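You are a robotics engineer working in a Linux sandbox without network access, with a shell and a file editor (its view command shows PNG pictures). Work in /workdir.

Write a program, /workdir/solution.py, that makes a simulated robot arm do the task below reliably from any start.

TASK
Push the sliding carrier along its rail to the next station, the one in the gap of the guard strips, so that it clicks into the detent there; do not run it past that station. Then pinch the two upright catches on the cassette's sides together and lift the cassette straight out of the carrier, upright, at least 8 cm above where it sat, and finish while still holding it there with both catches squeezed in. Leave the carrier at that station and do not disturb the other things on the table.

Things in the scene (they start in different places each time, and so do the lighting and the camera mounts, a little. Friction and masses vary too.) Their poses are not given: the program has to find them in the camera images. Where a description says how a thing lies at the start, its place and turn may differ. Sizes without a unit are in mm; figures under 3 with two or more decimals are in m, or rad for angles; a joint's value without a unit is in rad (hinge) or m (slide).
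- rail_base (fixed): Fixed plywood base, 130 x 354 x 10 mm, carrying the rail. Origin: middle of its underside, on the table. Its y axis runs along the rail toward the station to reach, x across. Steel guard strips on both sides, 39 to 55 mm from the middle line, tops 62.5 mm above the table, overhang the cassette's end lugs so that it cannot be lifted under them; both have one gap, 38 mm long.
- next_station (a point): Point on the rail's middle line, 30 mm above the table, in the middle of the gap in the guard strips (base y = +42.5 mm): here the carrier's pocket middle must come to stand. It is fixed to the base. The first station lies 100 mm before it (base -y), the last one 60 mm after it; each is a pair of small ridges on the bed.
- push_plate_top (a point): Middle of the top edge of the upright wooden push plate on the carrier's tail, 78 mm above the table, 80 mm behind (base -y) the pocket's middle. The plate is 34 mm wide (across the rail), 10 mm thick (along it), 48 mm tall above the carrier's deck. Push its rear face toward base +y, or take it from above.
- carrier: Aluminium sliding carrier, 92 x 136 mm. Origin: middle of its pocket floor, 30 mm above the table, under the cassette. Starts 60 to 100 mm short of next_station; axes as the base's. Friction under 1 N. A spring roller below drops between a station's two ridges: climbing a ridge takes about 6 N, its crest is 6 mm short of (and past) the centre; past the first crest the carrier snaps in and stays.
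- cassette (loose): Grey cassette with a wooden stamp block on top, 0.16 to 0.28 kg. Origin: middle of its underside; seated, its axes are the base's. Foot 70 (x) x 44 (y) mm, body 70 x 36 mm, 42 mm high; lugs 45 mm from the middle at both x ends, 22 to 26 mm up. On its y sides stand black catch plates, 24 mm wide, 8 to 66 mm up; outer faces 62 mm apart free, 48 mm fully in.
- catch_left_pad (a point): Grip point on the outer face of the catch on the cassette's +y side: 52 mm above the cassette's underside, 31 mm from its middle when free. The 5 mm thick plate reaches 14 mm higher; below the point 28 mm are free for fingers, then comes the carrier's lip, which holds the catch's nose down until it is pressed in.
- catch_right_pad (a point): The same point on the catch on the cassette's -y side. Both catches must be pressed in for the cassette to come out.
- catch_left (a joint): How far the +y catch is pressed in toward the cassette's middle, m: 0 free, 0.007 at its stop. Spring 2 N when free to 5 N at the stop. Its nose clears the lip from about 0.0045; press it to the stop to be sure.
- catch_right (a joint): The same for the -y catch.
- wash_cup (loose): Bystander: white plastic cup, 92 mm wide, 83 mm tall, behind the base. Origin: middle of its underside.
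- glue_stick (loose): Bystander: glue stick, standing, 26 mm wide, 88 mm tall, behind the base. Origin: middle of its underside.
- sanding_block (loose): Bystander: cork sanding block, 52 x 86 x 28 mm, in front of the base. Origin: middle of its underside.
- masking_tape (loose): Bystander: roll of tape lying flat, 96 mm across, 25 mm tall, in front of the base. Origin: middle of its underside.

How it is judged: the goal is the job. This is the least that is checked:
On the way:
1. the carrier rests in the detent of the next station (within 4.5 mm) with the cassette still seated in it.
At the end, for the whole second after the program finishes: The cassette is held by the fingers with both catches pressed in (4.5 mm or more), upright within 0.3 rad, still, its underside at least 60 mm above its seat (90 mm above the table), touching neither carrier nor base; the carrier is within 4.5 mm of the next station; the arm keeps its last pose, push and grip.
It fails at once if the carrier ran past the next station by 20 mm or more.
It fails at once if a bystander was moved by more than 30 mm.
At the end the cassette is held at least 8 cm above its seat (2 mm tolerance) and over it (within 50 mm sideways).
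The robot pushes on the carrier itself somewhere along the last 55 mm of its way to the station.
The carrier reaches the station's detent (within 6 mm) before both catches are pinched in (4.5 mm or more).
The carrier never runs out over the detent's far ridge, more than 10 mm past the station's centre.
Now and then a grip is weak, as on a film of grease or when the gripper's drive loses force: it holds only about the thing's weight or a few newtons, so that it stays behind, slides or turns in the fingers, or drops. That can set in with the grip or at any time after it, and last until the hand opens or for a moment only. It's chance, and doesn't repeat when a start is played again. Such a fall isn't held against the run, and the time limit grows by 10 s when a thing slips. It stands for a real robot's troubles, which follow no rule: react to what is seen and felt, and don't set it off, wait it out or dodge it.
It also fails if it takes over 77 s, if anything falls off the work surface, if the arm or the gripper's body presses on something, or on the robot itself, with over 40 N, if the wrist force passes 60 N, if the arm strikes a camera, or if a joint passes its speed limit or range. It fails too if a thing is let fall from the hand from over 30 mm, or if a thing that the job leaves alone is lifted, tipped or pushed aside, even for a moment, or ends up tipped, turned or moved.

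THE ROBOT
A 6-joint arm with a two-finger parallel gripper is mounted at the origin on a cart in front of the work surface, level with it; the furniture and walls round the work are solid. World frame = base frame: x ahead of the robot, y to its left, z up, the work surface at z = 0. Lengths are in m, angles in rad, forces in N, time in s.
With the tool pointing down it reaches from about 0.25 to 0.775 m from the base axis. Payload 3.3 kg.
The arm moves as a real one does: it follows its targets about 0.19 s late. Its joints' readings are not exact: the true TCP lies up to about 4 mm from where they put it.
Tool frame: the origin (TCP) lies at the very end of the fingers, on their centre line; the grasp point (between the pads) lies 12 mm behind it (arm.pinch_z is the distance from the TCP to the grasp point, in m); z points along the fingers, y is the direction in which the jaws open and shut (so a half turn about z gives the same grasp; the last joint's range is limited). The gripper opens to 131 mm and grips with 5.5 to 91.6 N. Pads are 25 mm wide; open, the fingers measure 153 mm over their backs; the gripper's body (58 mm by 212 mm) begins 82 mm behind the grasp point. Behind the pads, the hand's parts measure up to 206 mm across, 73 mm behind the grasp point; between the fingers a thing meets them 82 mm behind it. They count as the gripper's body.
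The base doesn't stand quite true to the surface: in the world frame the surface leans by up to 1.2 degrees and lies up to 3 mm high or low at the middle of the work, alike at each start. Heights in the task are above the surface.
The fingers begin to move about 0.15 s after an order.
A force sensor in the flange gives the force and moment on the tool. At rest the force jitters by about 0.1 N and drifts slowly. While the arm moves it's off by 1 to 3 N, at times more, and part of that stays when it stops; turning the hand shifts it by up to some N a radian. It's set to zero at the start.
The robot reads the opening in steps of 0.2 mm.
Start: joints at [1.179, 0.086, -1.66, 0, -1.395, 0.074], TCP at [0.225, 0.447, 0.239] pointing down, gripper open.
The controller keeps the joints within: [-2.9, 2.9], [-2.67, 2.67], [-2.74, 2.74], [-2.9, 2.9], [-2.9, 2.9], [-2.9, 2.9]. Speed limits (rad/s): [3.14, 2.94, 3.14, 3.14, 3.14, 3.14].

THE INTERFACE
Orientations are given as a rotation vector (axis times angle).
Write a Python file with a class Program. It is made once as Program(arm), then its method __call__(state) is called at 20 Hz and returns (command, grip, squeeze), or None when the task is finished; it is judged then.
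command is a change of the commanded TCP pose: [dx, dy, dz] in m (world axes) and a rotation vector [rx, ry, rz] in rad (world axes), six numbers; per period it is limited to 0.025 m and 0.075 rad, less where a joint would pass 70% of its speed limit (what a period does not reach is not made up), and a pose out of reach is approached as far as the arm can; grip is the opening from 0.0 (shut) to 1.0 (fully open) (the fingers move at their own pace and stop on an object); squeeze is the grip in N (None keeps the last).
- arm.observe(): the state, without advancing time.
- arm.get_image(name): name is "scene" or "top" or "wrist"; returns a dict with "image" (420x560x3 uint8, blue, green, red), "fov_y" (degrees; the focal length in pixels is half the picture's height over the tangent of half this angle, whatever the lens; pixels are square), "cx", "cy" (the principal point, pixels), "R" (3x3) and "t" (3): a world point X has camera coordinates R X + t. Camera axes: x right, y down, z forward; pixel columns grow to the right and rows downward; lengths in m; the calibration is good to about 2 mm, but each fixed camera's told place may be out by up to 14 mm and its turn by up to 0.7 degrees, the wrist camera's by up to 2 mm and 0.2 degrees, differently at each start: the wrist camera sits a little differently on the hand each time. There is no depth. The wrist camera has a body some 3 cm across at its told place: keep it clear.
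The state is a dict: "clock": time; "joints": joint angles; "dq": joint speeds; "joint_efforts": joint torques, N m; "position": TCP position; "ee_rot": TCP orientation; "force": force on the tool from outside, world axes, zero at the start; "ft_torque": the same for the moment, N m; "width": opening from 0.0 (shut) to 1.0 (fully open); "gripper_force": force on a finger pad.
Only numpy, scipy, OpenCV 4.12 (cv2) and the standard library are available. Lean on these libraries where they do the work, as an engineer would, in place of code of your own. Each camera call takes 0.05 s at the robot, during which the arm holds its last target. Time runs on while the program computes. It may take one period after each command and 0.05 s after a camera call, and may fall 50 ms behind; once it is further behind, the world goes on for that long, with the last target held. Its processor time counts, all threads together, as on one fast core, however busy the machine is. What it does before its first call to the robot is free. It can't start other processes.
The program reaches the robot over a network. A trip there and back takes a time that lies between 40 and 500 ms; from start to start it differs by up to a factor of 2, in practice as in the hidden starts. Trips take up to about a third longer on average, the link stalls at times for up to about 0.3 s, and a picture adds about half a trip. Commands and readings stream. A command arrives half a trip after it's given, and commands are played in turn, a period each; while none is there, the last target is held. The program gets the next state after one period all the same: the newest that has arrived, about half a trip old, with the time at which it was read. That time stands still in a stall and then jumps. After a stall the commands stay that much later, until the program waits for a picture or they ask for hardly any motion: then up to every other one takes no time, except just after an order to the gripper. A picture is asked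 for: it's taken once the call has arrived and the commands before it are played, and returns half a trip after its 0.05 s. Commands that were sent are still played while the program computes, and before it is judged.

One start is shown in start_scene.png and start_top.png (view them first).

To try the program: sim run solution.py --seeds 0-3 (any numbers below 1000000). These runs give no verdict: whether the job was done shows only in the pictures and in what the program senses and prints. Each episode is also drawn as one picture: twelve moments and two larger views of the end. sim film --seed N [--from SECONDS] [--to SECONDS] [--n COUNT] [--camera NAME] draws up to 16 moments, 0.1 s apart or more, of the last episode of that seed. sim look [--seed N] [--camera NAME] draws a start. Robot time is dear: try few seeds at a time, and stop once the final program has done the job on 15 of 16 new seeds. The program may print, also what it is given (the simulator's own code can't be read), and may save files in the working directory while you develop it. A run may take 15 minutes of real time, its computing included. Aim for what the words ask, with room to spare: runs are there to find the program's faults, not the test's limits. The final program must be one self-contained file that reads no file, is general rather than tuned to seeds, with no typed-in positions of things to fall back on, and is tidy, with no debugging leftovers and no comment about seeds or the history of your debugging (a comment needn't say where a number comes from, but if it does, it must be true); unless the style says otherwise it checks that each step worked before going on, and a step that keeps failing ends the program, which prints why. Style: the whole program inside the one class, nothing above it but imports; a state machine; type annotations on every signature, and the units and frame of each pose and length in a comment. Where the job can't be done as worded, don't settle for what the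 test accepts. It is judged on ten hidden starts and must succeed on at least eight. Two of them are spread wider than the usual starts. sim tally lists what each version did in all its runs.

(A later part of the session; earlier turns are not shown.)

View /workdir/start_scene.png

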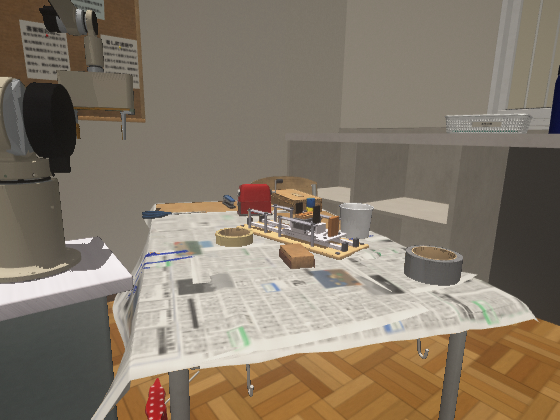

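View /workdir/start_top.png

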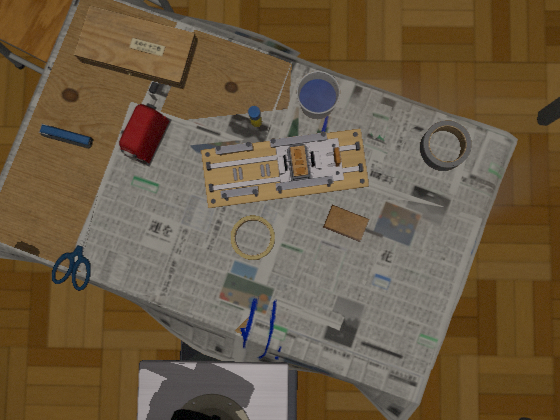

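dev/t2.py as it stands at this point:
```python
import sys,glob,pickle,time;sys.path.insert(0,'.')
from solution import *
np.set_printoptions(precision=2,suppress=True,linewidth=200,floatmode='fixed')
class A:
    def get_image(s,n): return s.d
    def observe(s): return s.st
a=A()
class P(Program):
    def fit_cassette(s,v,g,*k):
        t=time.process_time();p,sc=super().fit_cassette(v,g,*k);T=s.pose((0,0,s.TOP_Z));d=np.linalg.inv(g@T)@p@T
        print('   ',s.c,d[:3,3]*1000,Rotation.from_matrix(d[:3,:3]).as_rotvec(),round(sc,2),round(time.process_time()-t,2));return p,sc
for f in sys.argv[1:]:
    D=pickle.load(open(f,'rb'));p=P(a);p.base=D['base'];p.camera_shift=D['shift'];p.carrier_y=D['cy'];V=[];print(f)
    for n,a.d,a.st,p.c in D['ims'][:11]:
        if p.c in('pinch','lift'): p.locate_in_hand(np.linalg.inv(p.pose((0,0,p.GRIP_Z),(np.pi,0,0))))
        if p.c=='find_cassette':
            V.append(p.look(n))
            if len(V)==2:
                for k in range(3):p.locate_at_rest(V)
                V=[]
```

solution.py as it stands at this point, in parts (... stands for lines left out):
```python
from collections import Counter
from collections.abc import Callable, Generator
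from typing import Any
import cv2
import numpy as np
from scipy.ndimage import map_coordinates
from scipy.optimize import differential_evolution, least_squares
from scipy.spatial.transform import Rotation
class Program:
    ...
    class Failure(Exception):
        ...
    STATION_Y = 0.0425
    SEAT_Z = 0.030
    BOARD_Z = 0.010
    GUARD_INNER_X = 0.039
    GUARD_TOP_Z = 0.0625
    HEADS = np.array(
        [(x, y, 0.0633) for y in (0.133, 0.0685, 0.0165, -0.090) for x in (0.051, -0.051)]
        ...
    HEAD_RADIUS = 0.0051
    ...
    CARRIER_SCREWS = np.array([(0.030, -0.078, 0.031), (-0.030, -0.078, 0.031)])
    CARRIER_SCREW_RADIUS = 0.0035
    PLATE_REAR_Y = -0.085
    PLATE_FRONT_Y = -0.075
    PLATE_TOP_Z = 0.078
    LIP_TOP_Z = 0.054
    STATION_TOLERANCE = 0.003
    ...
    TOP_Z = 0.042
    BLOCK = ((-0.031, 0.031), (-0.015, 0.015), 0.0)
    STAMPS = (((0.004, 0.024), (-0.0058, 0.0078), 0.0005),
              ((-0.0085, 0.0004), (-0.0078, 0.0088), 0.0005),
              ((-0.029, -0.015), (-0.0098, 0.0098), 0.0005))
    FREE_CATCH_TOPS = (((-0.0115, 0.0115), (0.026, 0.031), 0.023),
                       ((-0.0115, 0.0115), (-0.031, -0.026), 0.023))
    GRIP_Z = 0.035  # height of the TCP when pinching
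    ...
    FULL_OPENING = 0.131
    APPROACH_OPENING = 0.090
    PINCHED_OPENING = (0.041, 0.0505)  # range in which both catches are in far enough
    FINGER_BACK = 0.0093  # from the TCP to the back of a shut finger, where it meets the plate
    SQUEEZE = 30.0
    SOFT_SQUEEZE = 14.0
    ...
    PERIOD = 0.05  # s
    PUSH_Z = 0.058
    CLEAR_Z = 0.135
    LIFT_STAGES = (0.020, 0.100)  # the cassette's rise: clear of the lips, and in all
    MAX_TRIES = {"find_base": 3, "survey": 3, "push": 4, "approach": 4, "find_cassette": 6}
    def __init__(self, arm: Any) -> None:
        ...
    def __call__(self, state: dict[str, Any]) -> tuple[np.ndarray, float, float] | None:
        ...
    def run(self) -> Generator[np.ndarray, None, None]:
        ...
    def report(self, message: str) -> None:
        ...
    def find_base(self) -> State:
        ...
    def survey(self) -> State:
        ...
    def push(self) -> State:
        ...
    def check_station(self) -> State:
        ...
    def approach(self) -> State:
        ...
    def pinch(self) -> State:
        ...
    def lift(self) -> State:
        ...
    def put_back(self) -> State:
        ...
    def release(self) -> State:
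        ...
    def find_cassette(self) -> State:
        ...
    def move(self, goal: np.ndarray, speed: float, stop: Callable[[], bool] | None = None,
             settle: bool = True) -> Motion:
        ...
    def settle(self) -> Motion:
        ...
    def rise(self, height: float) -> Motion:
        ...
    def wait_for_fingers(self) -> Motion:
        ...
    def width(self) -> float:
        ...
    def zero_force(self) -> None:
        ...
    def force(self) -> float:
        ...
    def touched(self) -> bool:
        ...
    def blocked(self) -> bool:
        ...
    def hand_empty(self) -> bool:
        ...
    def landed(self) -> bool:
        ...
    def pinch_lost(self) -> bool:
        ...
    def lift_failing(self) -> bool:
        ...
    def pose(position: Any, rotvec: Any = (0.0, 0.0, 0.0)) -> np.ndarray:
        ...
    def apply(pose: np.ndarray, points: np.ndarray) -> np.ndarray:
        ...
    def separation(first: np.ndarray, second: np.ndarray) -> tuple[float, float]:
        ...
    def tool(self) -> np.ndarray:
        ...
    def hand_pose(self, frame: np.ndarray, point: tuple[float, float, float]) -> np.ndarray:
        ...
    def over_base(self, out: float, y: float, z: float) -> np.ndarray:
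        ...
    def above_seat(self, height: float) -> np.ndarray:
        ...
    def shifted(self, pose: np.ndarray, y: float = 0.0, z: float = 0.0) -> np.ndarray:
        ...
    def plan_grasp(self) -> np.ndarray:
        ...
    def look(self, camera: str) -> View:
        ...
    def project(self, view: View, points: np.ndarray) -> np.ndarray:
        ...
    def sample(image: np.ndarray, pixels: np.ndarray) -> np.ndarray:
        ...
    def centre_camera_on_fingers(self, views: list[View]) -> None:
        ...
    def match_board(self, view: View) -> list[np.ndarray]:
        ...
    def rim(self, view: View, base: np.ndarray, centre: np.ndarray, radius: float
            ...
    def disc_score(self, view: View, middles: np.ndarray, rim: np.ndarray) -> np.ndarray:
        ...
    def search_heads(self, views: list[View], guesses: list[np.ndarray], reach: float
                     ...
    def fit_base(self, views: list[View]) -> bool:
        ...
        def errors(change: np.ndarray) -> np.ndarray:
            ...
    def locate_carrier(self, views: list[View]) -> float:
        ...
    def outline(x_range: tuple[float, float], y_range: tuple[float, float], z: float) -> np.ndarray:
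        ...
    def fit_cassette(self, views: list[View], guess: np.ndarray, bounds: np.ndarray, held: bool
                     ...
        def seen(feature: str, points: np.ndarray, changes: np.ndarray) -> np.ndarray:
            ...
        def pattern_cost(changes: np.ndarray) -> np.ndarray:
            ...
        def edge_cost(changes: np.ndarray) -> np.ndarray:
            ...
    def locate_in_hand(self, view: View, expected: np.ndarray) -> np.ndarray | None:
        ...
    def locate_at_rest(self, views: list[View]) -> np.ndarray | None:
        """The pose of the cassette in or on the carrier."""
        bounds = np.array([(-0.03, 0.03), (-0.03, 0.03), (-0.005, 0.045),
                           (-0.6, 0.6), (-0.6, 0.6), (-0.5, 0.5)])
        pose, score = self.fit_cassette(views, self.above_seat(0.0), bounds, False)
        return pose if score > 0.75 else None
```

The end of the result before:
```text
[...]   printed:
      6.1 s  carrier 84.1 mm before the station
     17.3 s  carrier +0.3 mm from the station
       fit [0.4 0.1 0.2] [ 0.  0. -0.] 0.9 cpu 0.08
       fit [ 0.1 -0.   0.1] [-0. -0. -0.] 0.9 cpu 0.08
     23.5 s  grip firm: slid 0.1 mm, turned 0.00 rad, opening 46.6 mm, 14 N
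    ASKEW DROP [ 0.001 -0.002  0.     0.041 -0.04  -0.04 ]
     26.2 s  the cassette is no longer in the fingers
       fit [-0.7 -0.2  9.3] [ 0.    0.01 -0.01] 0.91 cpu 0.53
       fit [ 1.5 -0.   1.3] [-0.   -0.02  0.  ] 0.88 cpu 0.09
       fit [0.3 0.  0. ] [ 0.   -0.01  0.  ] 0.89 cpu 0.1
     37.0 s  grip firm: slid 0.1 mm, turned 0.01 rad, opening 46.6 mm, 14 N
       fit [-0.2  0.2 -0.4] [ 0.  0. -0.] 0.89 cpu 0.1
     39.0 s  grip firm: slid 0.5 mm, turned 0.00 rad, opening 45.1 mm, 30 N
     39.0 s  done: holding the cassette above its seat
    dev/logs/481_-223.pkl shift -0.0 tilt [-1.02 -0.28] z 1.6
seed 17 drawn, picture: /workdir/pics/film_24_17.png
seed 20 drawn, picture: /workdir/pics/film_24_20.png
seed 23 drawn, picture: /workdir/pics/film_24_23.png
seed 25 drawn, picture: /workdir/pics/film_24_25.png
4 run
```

```bash
cd /workdir; python3 -c "
import cv2,pickle,numpy as np
D=pickle.load(open('dev/logs/446_-196.pkl','rb'))
I=[cv2.convertScaleAbs(d[1]['image'],alpha=1.7) for d in D['ims'] if d[3]=='find_cassette']
I=I[:2]+I[-2:]+[cv2.convertScaleAbs(d[1]['image'],alpha=1.7) for d in D['ims'][-3::2]]
cv2.imwrite('m.png',np.vstack([np.hstack(I[i:i+3]) for i in (0,3)]))"
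```

View /workdir/m.png

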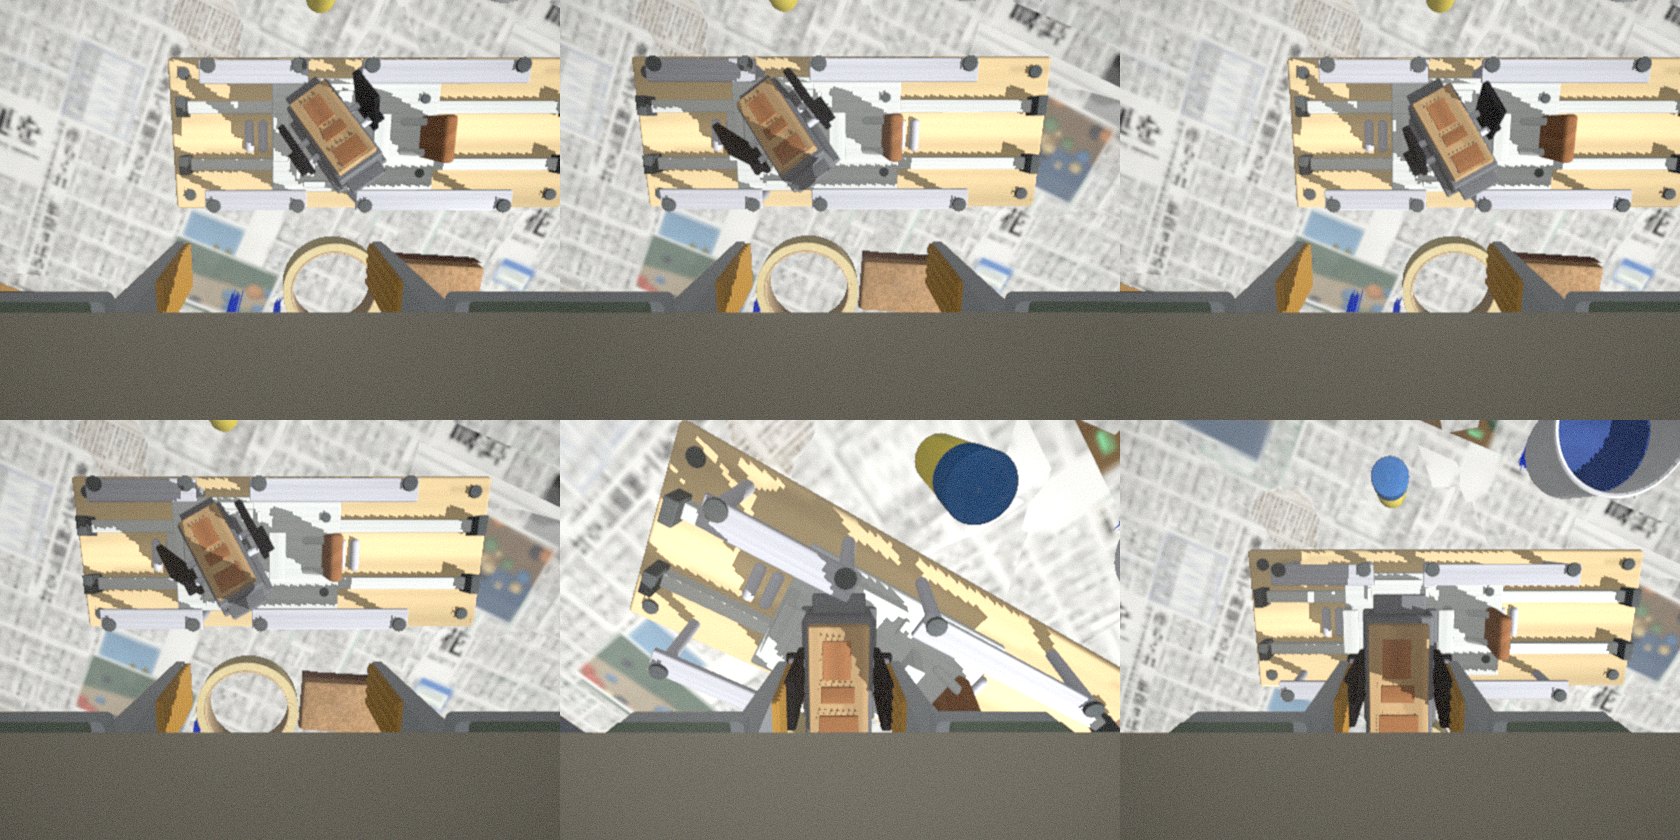

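```bash
cd /workdir; sed -i 's/(-0.6, 0.6), (-0.6, 0.6), (-0.5, 0.5)/(-0.6, 0.6), (-0.7, 0.7), (-1.0, 1.0)/; s/pose if score > 0.75/pose if score > 0.78/' solution.py; sed -i "s/D\['ims'\]\[:11\]/D['ims']/; s/if p.c in('pinch','lift'): p/if 0: p/" dev/t2.py; python3 dev/t2.py dev/logs/{446_-196,549_-165,559_-204,475_-102,531_-236}.pkl
cat > dev/t4.py <<'E'
exec(open('dev/t2.py').read().split('for f in')[0])
for f in glob.glob('dev/logs/*'):
    D=pickle.load(open(f,'rb'));p=P(a);p.base=D['base'];p.camera_shift=D['shift'];o=[]
    for n,a.d,a.st,c in D['ims'][1:4]:
        v=p.look(n);off=np.mgrid[-2:2:17j,-2:2:17j].reshape(2,-1).T
        sc=lambda h,r:p.disc_score(v,p.rim(v,p.base,h,r)[0]+off,p.rim(v,p.base,h,r)[1]).max()
        o.append(int(sum(sc(h,p.HEAD_RADIUS)>.55 for h in p.HEADS)))
    ys=np.arange(-.075,.115,.0002);S=np.mean([p.disc_score(v,p.project(v,p.apply(p.base,s+np.outer(ys,(0,1,0)))),p.rim(v,p.base,s,.0035)[1]) for s in p.CARRIER_SCREWS],0)
    print(o,'carrier %.2f second %.2f'%(S.max(),S[abs(ys-.0425)>.004].max()))
E
python3 dev/t4.py
```

```text
dev/logs/446_-196.pkl
    find_cassette [9.22 4.48 9.20] [-0.13  0.42  0.61] 0.85 0.67
    find_cassette [9.26 4.50 9.17] [-0.13  0.41  0.61] 0.85 0.6
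    find_cassette [9.23 4.53 8.98] [-0.13  0.41  0.61] 0.86 0.58
    find_cassette [9.11 4.47 9.28] [-0.13  0.41  0.61] 0.85 0.59
    find_cassette [9.10 4.45 9.39] [-0.13  0.41  0.61] 0.85 0.7
    find_cassette [9.13 4.44 9.37] [-0.13  0.41  0.61] 0.85 0.66
    find_cassette [9.14 4.42 9.33] [-0.13  0.41  0.61] 0.85 0.68
    find_cassette [9.17 4.44 9.21] [-0.13  0.42  0.61] 0.86 0.66
    find_cassette [9.12 4.50 9.38] [-0.13  0.41  0.61] 0.85 0.64
    find_cassette [4.73 3.10 9.18] [-0.03  0.32  0.50] 0.89 0.75
    find_cassette [4.73 3.13 8.98] [-0.03  0.32  0.50] 0.89 0.57
    find_cassette [4.72 3.14 9.23] [-0.03  0.32  0.50] 0.89 0.67
dev/logs/549_-165.pkl
    find_cassette [-0.22 -0.31  9.62] [ 0.01 -0.00  0.00] 0.86 0.69
    find_cassette [-0.21 -0.33  9.65] [ 0.01 -0.00  0.00] 0.86 0.55
    find_cassette [-0.20 -0.33  9.57] [ 0.01 -0.00 -0.00] 0.86 0.63
dev/logs/559_-204.pkl
    find_cassette [-0.19  1.23  9.42] [-0.00  0.00 -0.00] 0.91 0.68
    find_cassette [-0.20  1.22  9.36] [-0.01  0.00 -0.00] 0.91 0.53
    find_cassette [-0.23  1.23  9.42] [-0.00  0.00 -0.00] 0.91 0.64
dev/logs/475_-102.pkl
    find_cassette [-0.50  1.39  9.80] [-0.01  0.00 -0.00] 0.91 0.66
    find_cassette [-0.48  1.38  9.84] [-0.01  0.00 -0.00] 0.91 0.68
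    find_cassette [-0.47  1.38  9.92] [-0.01  0.00 -0.00] 0.91 0.71
dev/logs/531_-236.pkl
    find_cassette [-0.77  0.92 -1.89] [-0.01  0.00  0.00] 0.91 0.59
    find_cassette [-0.74  0.90 -1.88] [-0.01  0.00 -0.00] 0.91 0.63
    find_cassette [-0.75  0.91 -1.95] [-0.01  0.00 -0.00] 0.9 0.65
[12, 10, 10] carrier 0.96 second 0.40
[12, 10, 10] carrier 0.94 second 0.33
[11, 9, 10] carrier 0.95 second 0.38
[12, 10, 10] carrier 0.81 second 0.25
[12, 10, 11] carrier 0.96 second 0.41
[12, 10, 10] carrier 0.95 second 0.34
[12, 10, 10] carrier 0.90 second 0.31
[12, 9, 10] carrier 0.91 second 0.43
[12, 10, 10] carrier 0.96 second 0.40
[12, 10, 9] carrier 0.95 second 0.41
[12, 10, 11] carrier 0.83 second 0.27
[12, 10, 10] carrier 0.86 second 0.32
[12, 9, 10] carrier 0.94 second 0.41
[12, 10, 10] carrier 0.87 second 0.29
[11, 9, 10] carrier 0.93 second 0.38
[12, 10, 10] carrier 0.92 second 0.47
[12, 9, 10] carrier 0.93 second 0.39
[12, 10, 10] carrier 0.94 second 0.29
[11, 9, 11] carrier 0.85 second 0.33
[12, 9, 10] carrier 0.94 second 0.29
```

```bash
cd /workdir; cat > dev/back.py <<'E'
    def survey(s):
        n=yield from super().survey()
        if not hasattr(s,'staged'):
            s.staged=1; y=s.carrier_y+.055
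            for q,v in (((y,.135),.15),((y,.08),.08),((-.021,.08),.025),((0,.08),.05),((0,.15),.1)): yield from s.move(s.over_base(0,*q),v)
            s.tries['survey']=0; return 'survey'
        return n
E
cat solution.py dev/log.py dev/back.py > dev/runb.py; sim run dev/runb.py --seeds 18; sed -n 1,115p solution.py; awk 'length>100' solution.py; python3 -m pyflakes solution.py
```

```text
seed 18: ran (40.88 s, 1.62 s of it while the program computed)
  peaks (forces smoothed over 0.04 s; joint_speed as a share of its limit): {'wrist_N': 12.86, 'joint_speed': 0.23}
  printed:
      6.7 s  carrier 77.3 mm before the station
     19.2 s  carrier 99.7 mm before the station
     30.7 s  carrier +0.3 mm from the station
       fit [-0.8 -0.1 -0.1] [-0.    0.01  0.  ] 0.9 cpu 0.09
       fit [ 1.  -0.1 -0.2] [-0.   -0.02  0.  ] 0.89 cpu 0.09
     37.3 s  grip firm: slid 0.3 mm, turned 0.02 rad, opening 46.6 mm, 14 N
       fit [-0.1  0.2 -1.2] [0. 0. 0.] 0.9 cpu 0.1
     39.5 s  grip firm: slid 1.2 mm, turned 0.00 rad, opening 45.1 mm, 30 N
     39.5 s  done: holding the cassette above its seat
    dev/logs/517_-96.pkl shift 0.4 tilt [-0.93 -0.22] z 2.8
seed 18 drawn, picture: /workdir/pics/film_25_18.png
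1 run
from collections import Counter
from collections.abc import Callable, Generator
from typing import Any

import cv2
import numpy as np
from scipy.ndimage import map_coordinates
from scipy.optimize import differential_evolution, least_squares
from scipy.spatial.transform import Rotation


class Program:
    """Pushes the carrier into the next detent, then pinches the cassette and lifts it out.

    States: find_base -> survey -> push -> check_station -> approach -> pinch -> lift.
    A poor grip leads through put_back -> release -> find_cassette to a new approach.
    Each state is a generator that yields one command a period and returns the next state.

    Units are m, rad, s and N. A pose is a 4x4 matrix from a thing's frame to the world,
    unless its comment names another frame. Frames:
      world     the robot's base frame, z up
      base      middle of the rail base's underside, y along the rail, z up
      cassette  middle of its underside, catches on the y sides, z up
      tool      the TCP, z along the fingers, y along the jaws' travel
    """

    class Failure(Exception):
        """A step cannot be completed; the message says why."""

    State = Generator[np.ndarray, None, str | None]  # returns the next state, None when done
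    Motion = Generator[np.ndarray, None, bool]  # returns False if it was cut short
    View = dict[str, Any]  # a picture with its calibration and feature images

    # Rail base (m, base frame). The dark screw heads on posts and board are its landmarks.
    STATION_Y = 0.0425
    SEAT_Z = 0.030
    BOARD_Z = 0.010
    GUARD_INNER_X = 0.039
    GUARD_TOP_Z = 0.0625
    HEADS = np.array(
        [(x, y, 0.0633) for y in (0.133, 0.0685, 0.0165, -0.090) for x in (0.051, -0.051)]
        + [(x, y, 0.011) for y in (0.1627, -0.1627) for x in (0.052, -0.052)])
    HEAD_RADIUS = 0.0051

    # Carrier (m, base axes, y from the pocket's middle, z from the table).
    CARRIER_SCREWS = np.array([(0.030, -0.078, 0.031), (-0.030, -0.078, 0.031)])
    CARRIER_SCREW_RADIUS = 0.0035
    PLATE_REAR_Y = -0.085
    PLATE_FRONT_Y = -0.075
    PLATE_TOP_Z = 0.078
    LIP_TOP_Z = 0.054
    STATION_TOLERANCE = 0.003

    # Cassette (m, cassette frame). Rectangles are (x range, y range, height above TOP_Z).
    TOP_Z = 0.042
    BLOCK = ((-0.031, 0.031), (-0.015, 0.015), 0.0)
    STAMPS = (((0.004, 0.024), (-0.0058, 0.0078), 0.0005),
              ((-0.0085, 0.0004), (-0.0078, 0.0088), 0.0005),
              ((-0.029, -0.015), (-0.0098, 0.0098), 0.0005))
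    FREE_CATCH_TOPS = (((-0.0115, 0.0115), (0.026, 0.031), 0.023),
                       ((-0.0115, 0.0115), (-0.031, -0.026), 0.023))
    GRIP_Z = 0.035  # height of the TCP when pinching

    # Hand (m, N).
    FULL_OPENING = 0.131
    APPROACH_OPENING = 0.090
    PINCHED_OPENING = (0.041, 0.0505)  # range in which both catches are in far enough
    FINGER_BACK = 0.0093  # from the TCP to the back of a shut finger, where it meets the plate
    SQUEEZE = 30.0
    SOFT_SQUEEZE = 14.0

    # Motion (heights in m, base frame).
    PERIOD = 0.05  # s
    PUSH_Z = 0.058
    CLEAR_Z = 0.135
    LIFT_STAGES = (0.020, 0.100)  # the cassette's rise: clear of the lips, and in all
    MAX_TRIES = {"find_base": 3, "survey": 3, "push": 4, "approach": 4, "find_cassette": 6}

    def __init__(self, arm: Any) -> None:
        cv2.setNumThreads(1)
        self.arm = arm
        self.reading: dict[str, Any] = {}
        self.target = np.eye(4)  # commanded tool pose
        self.opening = self.FULL_OPENING  # commanded, m
        self.squeeze = self.SQUEEZE  # commanded, N
        self.tare = np.zeros(3)  # wrist force without contact, N, world axes
        self.camera_shift = 0.0  # correction to the wrist camera's x coordinates, m
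        self.rough_base = np.eye(4)  # base pose from the top camera
        self.base = np.eye(4)  # base pose
        self.cassette = np.eye(4)  # cassette pose where it rests
        self.in_hand = np.eye(4)  # cassette pose in the tool frame
        self.gripped = np.eye(4)  # the same as the wrist camera saw it at the pinch
        self.carrier_y = 0.0  # the pocket's middle, m, base frame
        self.tries: Counter[str] = Counter()  # how often each state was entered
        self.base_views: list[Program.View] = []
        self.random = np.random.default_rng(0)
        self.machine = self.run()

    def __call__(self, state: dict[str, Any]) -> tuple[np.ndarray, float, float] | None:
        self.reading = state
        command = next(self.machine, None)
        if command is None:
            return None
        return command, self.opening / self.FULL_OPENING, self.squeeze

    def run(self) -> Generator[np.ndarray, None, None]:
        """Steps through the states until the job is done or a step keeps failing."""
        self.target = self.tool()
        name: str | None = "find_base"
        try:
            while name is not None:
                if self.tries[name] == self.MAX_TRIES.get(name):
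                    raise self.Failure(f"no success after {self.tries[name]} tries")
                self.tries[name] += 1
                name = yield from getattr(self, name)()
```

```bash
cd /workdir; grep -n "push_extra\|candidates\|self.hold" solution.py; sed -i '/self.push_extra/d' solution.py
python3 - <<'E'
import re,solution
p=solution.Program(None);print('missing',{a for a in re.findall(r'self\.(\w+)',open('solution.py').read()) if not hasattr(p,a)})
E
sim run solution.py --seeds 100-107
```

```text
190:            self.push_extra += 0.0015
missing set()
seed 100: ran (26.49 s, 1.29 s of it while the program computed)
  peaks (forces smoothed over 0.04 s; joint_speed as a share of its limit): {'wrist_N': 12.79, 'joint_speed': 0.28}
  printed:
      6.1 s  carrier 75.9 mm before the station
     16.6 s  carrier +0.3 mm from the station
     23.0 s  grip firm: slid 0.4 mm, turned 0.00 rad, opening 46.6 mm, 14 N
     25.1 s  grip firm: slid 1.2 mm, turned 0.01 rad, opening 45.1 mm, 30 N
     25.1 s  done: holding the cassette above its seat
seed 101: ran (27.09 s, 1.32 s of it while the program computed)
  peaks (forces smoothed over 0.04 s; joint_speed as a share of its limit): {'wrist_N': 13.71, 'joint_speed': 0.34}
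  printed:
      6.2 s  carrier 62.9 mm before the station
     17.0 s  carrier +0.1 mm from the station
     23.5 s  grip firm: slid 0.1 mm, turned 0.01 rad, opening 46.6 mm, 14 N
     25.7 s  grip firm: slid 0.3 mm, turned 0.02 rad, opening 45.1 mm, 30 N
     25.7 s  done: holding the cassette above its seat
seed 102: ran (27.61 s, 1.33 s of it while the program computed)
  peaks (forces smoothed over 0.04 s; joint_speed as a share of its limit): {'wrist_N': 13.38, 'joint_speed': 0.37}
  printed:
      6.3 s  carrier 81.1 mm before the station
     17.6 s  carrier +0.1 mm from the station
     24.1 s  grip firm: slid 0.2 mm, turned 0.01 rad, opening 46.7 mm, 14 N
     26.2 s  grip firm: slid 0.4 mm, turned 0.00 rad, opening 45.3 mm, 30 N
     26.2 s  done: holding the cassette above its seat
seed 103: ran (25.93 s, 1.3 s of it while the program computed)
  peaks (forces smoothed over 0.04 s; joint_speed as a share of its limit): {'wrist_N': 13.53, 'joint_speed': 0.31}
  printed:
      5.6 s  carrier 70.3 mm before the station
     16.2 s  carrier +0.3 mm from the station
     22.6 s  grip firm: slid 0.1 mm, turned 0.02 rad, opening 46.7 mm, 14 N
     24.6 s  grip firm: slid 0.9 mm, turned 0.01 rad, opening 45.1 mm, 30 N
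     24.6 s  done: holding the cassette above its seat
seed 104: ran (27.0 s, 1.27 s of it while the program computed)
  peaks (forces smoothed over 0.04 s; joint_speed as a share of its limit): {'wrist_N': 12.84, 'joint_speed': 0.22}
  printed:
      6.3 s  carrier 69.7 mm before the station
     16.8 s  carrier +0.3 mm from the station
     23.4 s  grip firm: slid 0.6 mm, turned 0.00 rad, opening 46.6 mm, 14 N
     25.6 s  grip firm: slid 1.1 mm, turned 0.01 rad, opening 45.1 mm, 30 N
     25.6 s  done: holding the cassette above its seat
seed 105: ran (26.2 s, 1.09 s of it while the program computed)
  peaks (forces smoothed over 0.04 s; joint_speed as a share of its limit): {'wrist_N': 14.59, 'joint_speed': 0.26}
  printed:
      5.5 s  carrier 74.3 mm before the station
     16.4 s  carrier +0.3 mm from the station
     22.6 s  grip firm: slid 0.3 mm, turned 0.02 rad, opening 46.6 mm, 14 N
     24.9 s  grip firm: slid 0.8 mm, turned 0.00 rad, opening 45.1 mm, 30 N
     24.9 s  done: holding the cassette above its seat
seed 106: ran (26.54 s, 1.29 s of it while the program computed)
  peaks (forces smoothed over 0.04 s; joint_speed as a share of its limit): {'wrist_N': 13.39, 'joint_speed': 0.38}
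  printed:
      6.3 s  the pads are not seen clearly: keeping the wrist camera's told place
      6.3 s  carrier 60.9 mm before the station
     16.7 s  carrier +0.1 mm from the station
     23.1 s  grip firm: slid 0.3 mm, turned 0.00 rad, opening 46.6 mm, 14 N
     25.2 s  grip firm: slid 0.6 mm, turned 0.01 rad, opening 45.1 mm, 30 N
     25.2 s  done: holding the cassette above its seat
seed 107: ran (26.41 s, 1.29 s of it while the program computed)
  peaks (forces smoothed over 0.04 s; joint_speed as a share of its limit): {'wrist_N': 12.62, 'joint_speed': 0.24}
  printed:
      6.1 s  carrier 75.9 mm before the station
     16.6 s  carrier +0.1 mm from the station
     23.0 s  grip firm: slid 0.1 mm, turned 0.01 rad, opening 46.7 mm, 14 N
     25.1 s  grip firm: slid 0.6 mm, turned 0.02 rad, opening 45.3 mm, 30 N
     25.1 s  done: holding the cassette above its seat
seed 100 drawn, picture: /workdir/pics/film_33_100.png
seed 101 drawn, picture: /workdir/pics/film_33_101.png
seed 102 drawn, picture: /workdir/pics/film_33_102.png
seed 103 drawn, picture: /workdir/pics/film_33_103.png
seed 104 drawn, picture: /workdir/pics/film_33_104.png
seed 105 drawn, picture: /workdir/pics/film_33_105.png
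seed 106 drawn, picture: /workdir/pics/film_33_106.png
seed 107 drawn, picture: /workdir/pics/film_33_107.png
8 run
```

```bash
cd /workdir; sim run solution.py --seeds 108-115 | grep -v drawn; python3 -c "
import cv2,glob,numpy as np
I=[cv2.resize(cv2.imread(glob.glob(f'pics/film_*_{s}.png')[0])[675:,:600],(480,360)) for s in range(100,116)]
cv2.imwrite('m.png',np.vstack([np.hstack(I[i:i+4]) for i in range(0,16,4)]))"; sim tally
```

View /workdir/m.png

```text
seed 108: ran (26.8 s, 1.4 s of it while the program computed)
  peaks (forces smoothed over 0.04 s; joint_speed as a share of its limit): {'wrist_N': 13.5, 'joint_speed': 0.27}
  printed:
      6.2 s  carrier 74.9 mm before the station
     16.7 s  carrier -0.1 mm from the station
     23.3 s  grip firm: slid 0.5 mm, turned 0.03 rad, opening 46.7 mm, 14 N
     25.4 s  grip firm: slid 1.0 mm, turned 0.00 rad, opening 45.3 mm, 30 N
     25.4 s  done: holding the cassette above its seat
seed 109: ran (27.74 s, 1.36 s of it while the program computed)
  peaks (forces smoothed over 0.04 s; joint_speed as a share of its limit): {'wrist_N': 13.65, 'joint_speed': 0.28}
  printed:
      6.2 s  carrier 86.3 mm before the station
     17.7 s  carrier +0.1 mm from the station
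     24.2 s  grip firm: slid 0.6 mm, turned 0.01 rad, opening 46.6 mm, 14 N
     26.4 s  grip firm: slid 0.3 mm, turned 0.02 rad, opening 45.1 mm, 30 N
     26.4 s  done: holding the cassette above its seat
seed 110: ran (26.79 s, 1.33 s of it while the program computed)
  peaks (forces smoothed over 0.04 s; joint_speed as a share of its limit): {'wrist_N': 14.25, 'joint_speed': 0.35}
  printed:
      6.2 s  carrier 64.7 mm before the station
     16.8 s  carrier +0.3 mm from the station
     23.2 s  grip firm: slid 0.6 mm, turned 0.03 rad, opening 46.6 mm, 14 N
     25.4 s  grip firm: slid 1.2 mm, turned 0.02 rad, opening 44.9 mm, 30 N
     25.4 s  done: holding the cassette above its seat
seed 111: ran (26.99 s, 1.29 s of it while the program computed)
  peaks (forces smoothed over 0.04 s; joint_speed as a share of its limit): {'wrist_N': 12.88, 'joint_speed': 0.34}
  printed:
      6.2 s  carrier 73.5 mm before the station
     17.0 s  carrier +0.1 mm from the station
     23.4 s  grip firm: slid 0.3 mm, turned 0.05 rad, opening 46.7 mm, 14 N
     25.6 s  grip firm: slid 0.8 mm, turned 0.03 rad, opening 45.1 mm, 30 N
     25.6 s  done: holding the cassette above its seat
seed 112: ran (26.93 s, 1.27 s of it while the program computed)
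  peaks (forces smoothed over 0.04 s; joint_speed as a share of its limit): {'wrist_N': 13.31, 'joint_speed': 0.24}
  printed:
      5.9 s  carrier 79.9 mm before the station
     17.0 s  carrier +0.3 mm from the station
     23.5 s  grip firm: slid 0.4 mm, turned 0.02 rad, opening 46.7 mm, 14 N
     25.6 s  grip firm: slid 0.7 mm, turned 0.01 rad, opening 45.1 mm, 30 N
     25.6 s  done: holding the cassette above its seat
seed 113: ran (26.03 s, 1.24 s of it while the program computed)
  peaks (forces smoothed over 0.04 s; joint_speed as a share of its limit): {'wrist_N': 12.93, 'joint_speed': 0.34}
  printed:
      6.0 s  carrier 59.7 mm before the station
     16.3 s  carrier +0.3 mm from the station
     22.6 s  grip firm: slid 0.4 mm, turned 0.00 rad, opening 46.7 mm, 14 N
     24.7 s  grip firm: slid 0.9 mm, turned 0.00 rad, opening 45.1 mm, 30 N
     24.7 s  done: holding the cassette above its seat
seed 114: ran (25.88 s, 1.31 s of it while the program computed)
  peaks (forces smoothed over 0.04 s; joint_speed as a share of its limit): {'wrist_N': 14.17, 'joint_speed': 0.41}
  printed:
      5.6 s  carrier 73.9 mm before the station
     16.4 s  carrier +0.3 mm from the station
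     22.5 s  grip firm: slid 0.3 mm, turned 0.00 rad, opening 46.7 mm, 14 N
     24.6 s  grip firm: slid 0.6 mm, turned 0.00 rad, opening 45.3 mm, 30 N
     24.6 s  done: holding the cassette above its seat
seed 115: ran (26.57 s, 1.23 s of it while the program computed)
  peaks (forces smoothed over 0.04 s; joint_speed as a share of its limit): {'wrist_N': 12.26, 'joint_speed': 0.27}
  printed:
      5.8 s  carrier 83.9 mm before the station
     16.8 s  carrier +0.3 mm from the station
     23.1 s  grip firm: slid 0.2 mm, turned 0.00 rad, opening 46.7 mm, 14 N
     25.2 s  grip firm: slid 0.5 mm, turned 0.01 rad, opening 45.3 mm, 30 N
     25.2 s  done: holding the cassette above its seat
8 run
version 1, dev/p0.py: 1 runs, on seeds 0; peak wrist force 0 N, highest fall 0 mm, largest shift of a thing to be left alone 0 mm
version 2, dev/p1.py: 1 runs, on seeds 0; peak wrist force 2 N, highest fall 0 mm, largest shift of a thing to be left alone 0 mm
version 3, dev/run.py: 2 runs, on seeds 0-1; peak wrist force 32 N, highest fall 1 mm, largest shift of a thing to be left alone 0 mm
version 4, dev/run.py: 4 runs, on seeds 2-5; peak wrist force 14 N, highest fall 1 mm, largest shift of a thing to be left alone 0 mm
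version 5, dev/run.py: 4 runs, on seeds 4-7; peak wrist force 13 N, highest fall 1 mm, largest shift of a thing to be left alone 0 mm
version 6, dev/rund.py: 4 runs, on seeds 8-11; peak wrist force 15 N, highest fall 2 mm, largest shift of a thing to be left alone 0 mm
version 7, dev/rund.py: 4 runs, on seeds 12-15; peak wrist force 15 N, highest fall 50 mm, largest shift of a thing to be left alone 0 mm
version 8, dev/rund.py: 4 runs, on seeds 17,20,23,25; peak wrist force 14 N, highest fall 72 mm, largest shift of a thing to be left alone 0 mm
version 9, dev/runb.py: 1 runs, on seeds 18; peak wrist force 13 N, highest fall 0 mm, largest shift of a thing to be left alone 0 mm
version 10, solution.py as it stands: 16 runs, on seeds 100-115; peak wrist force 15 N, highest fall 0 mm, largest shift of a thing to be left alone 0 mm
```

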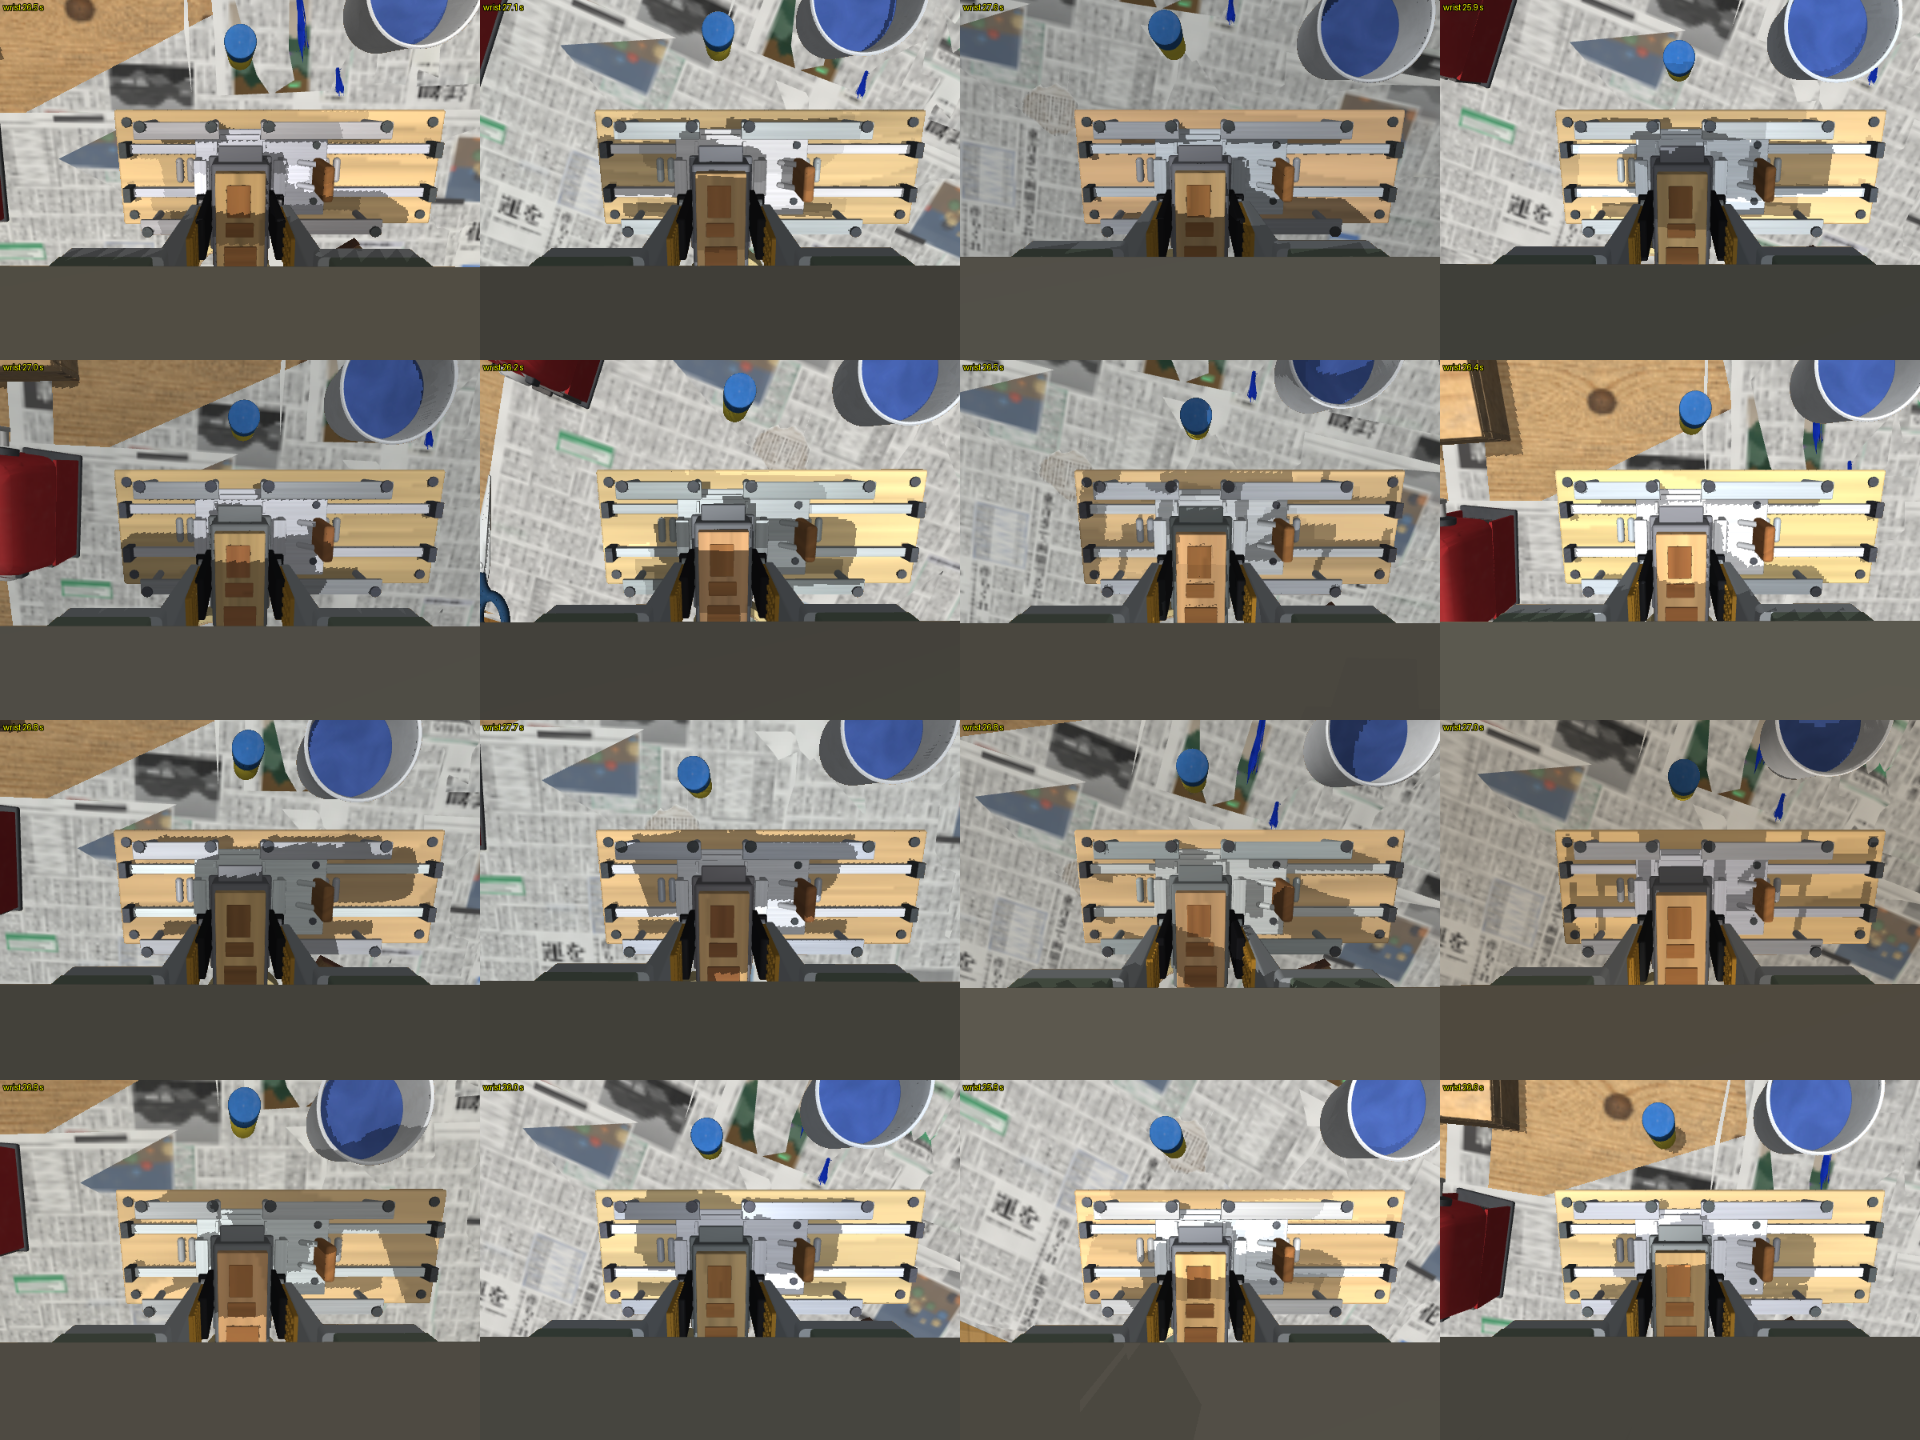

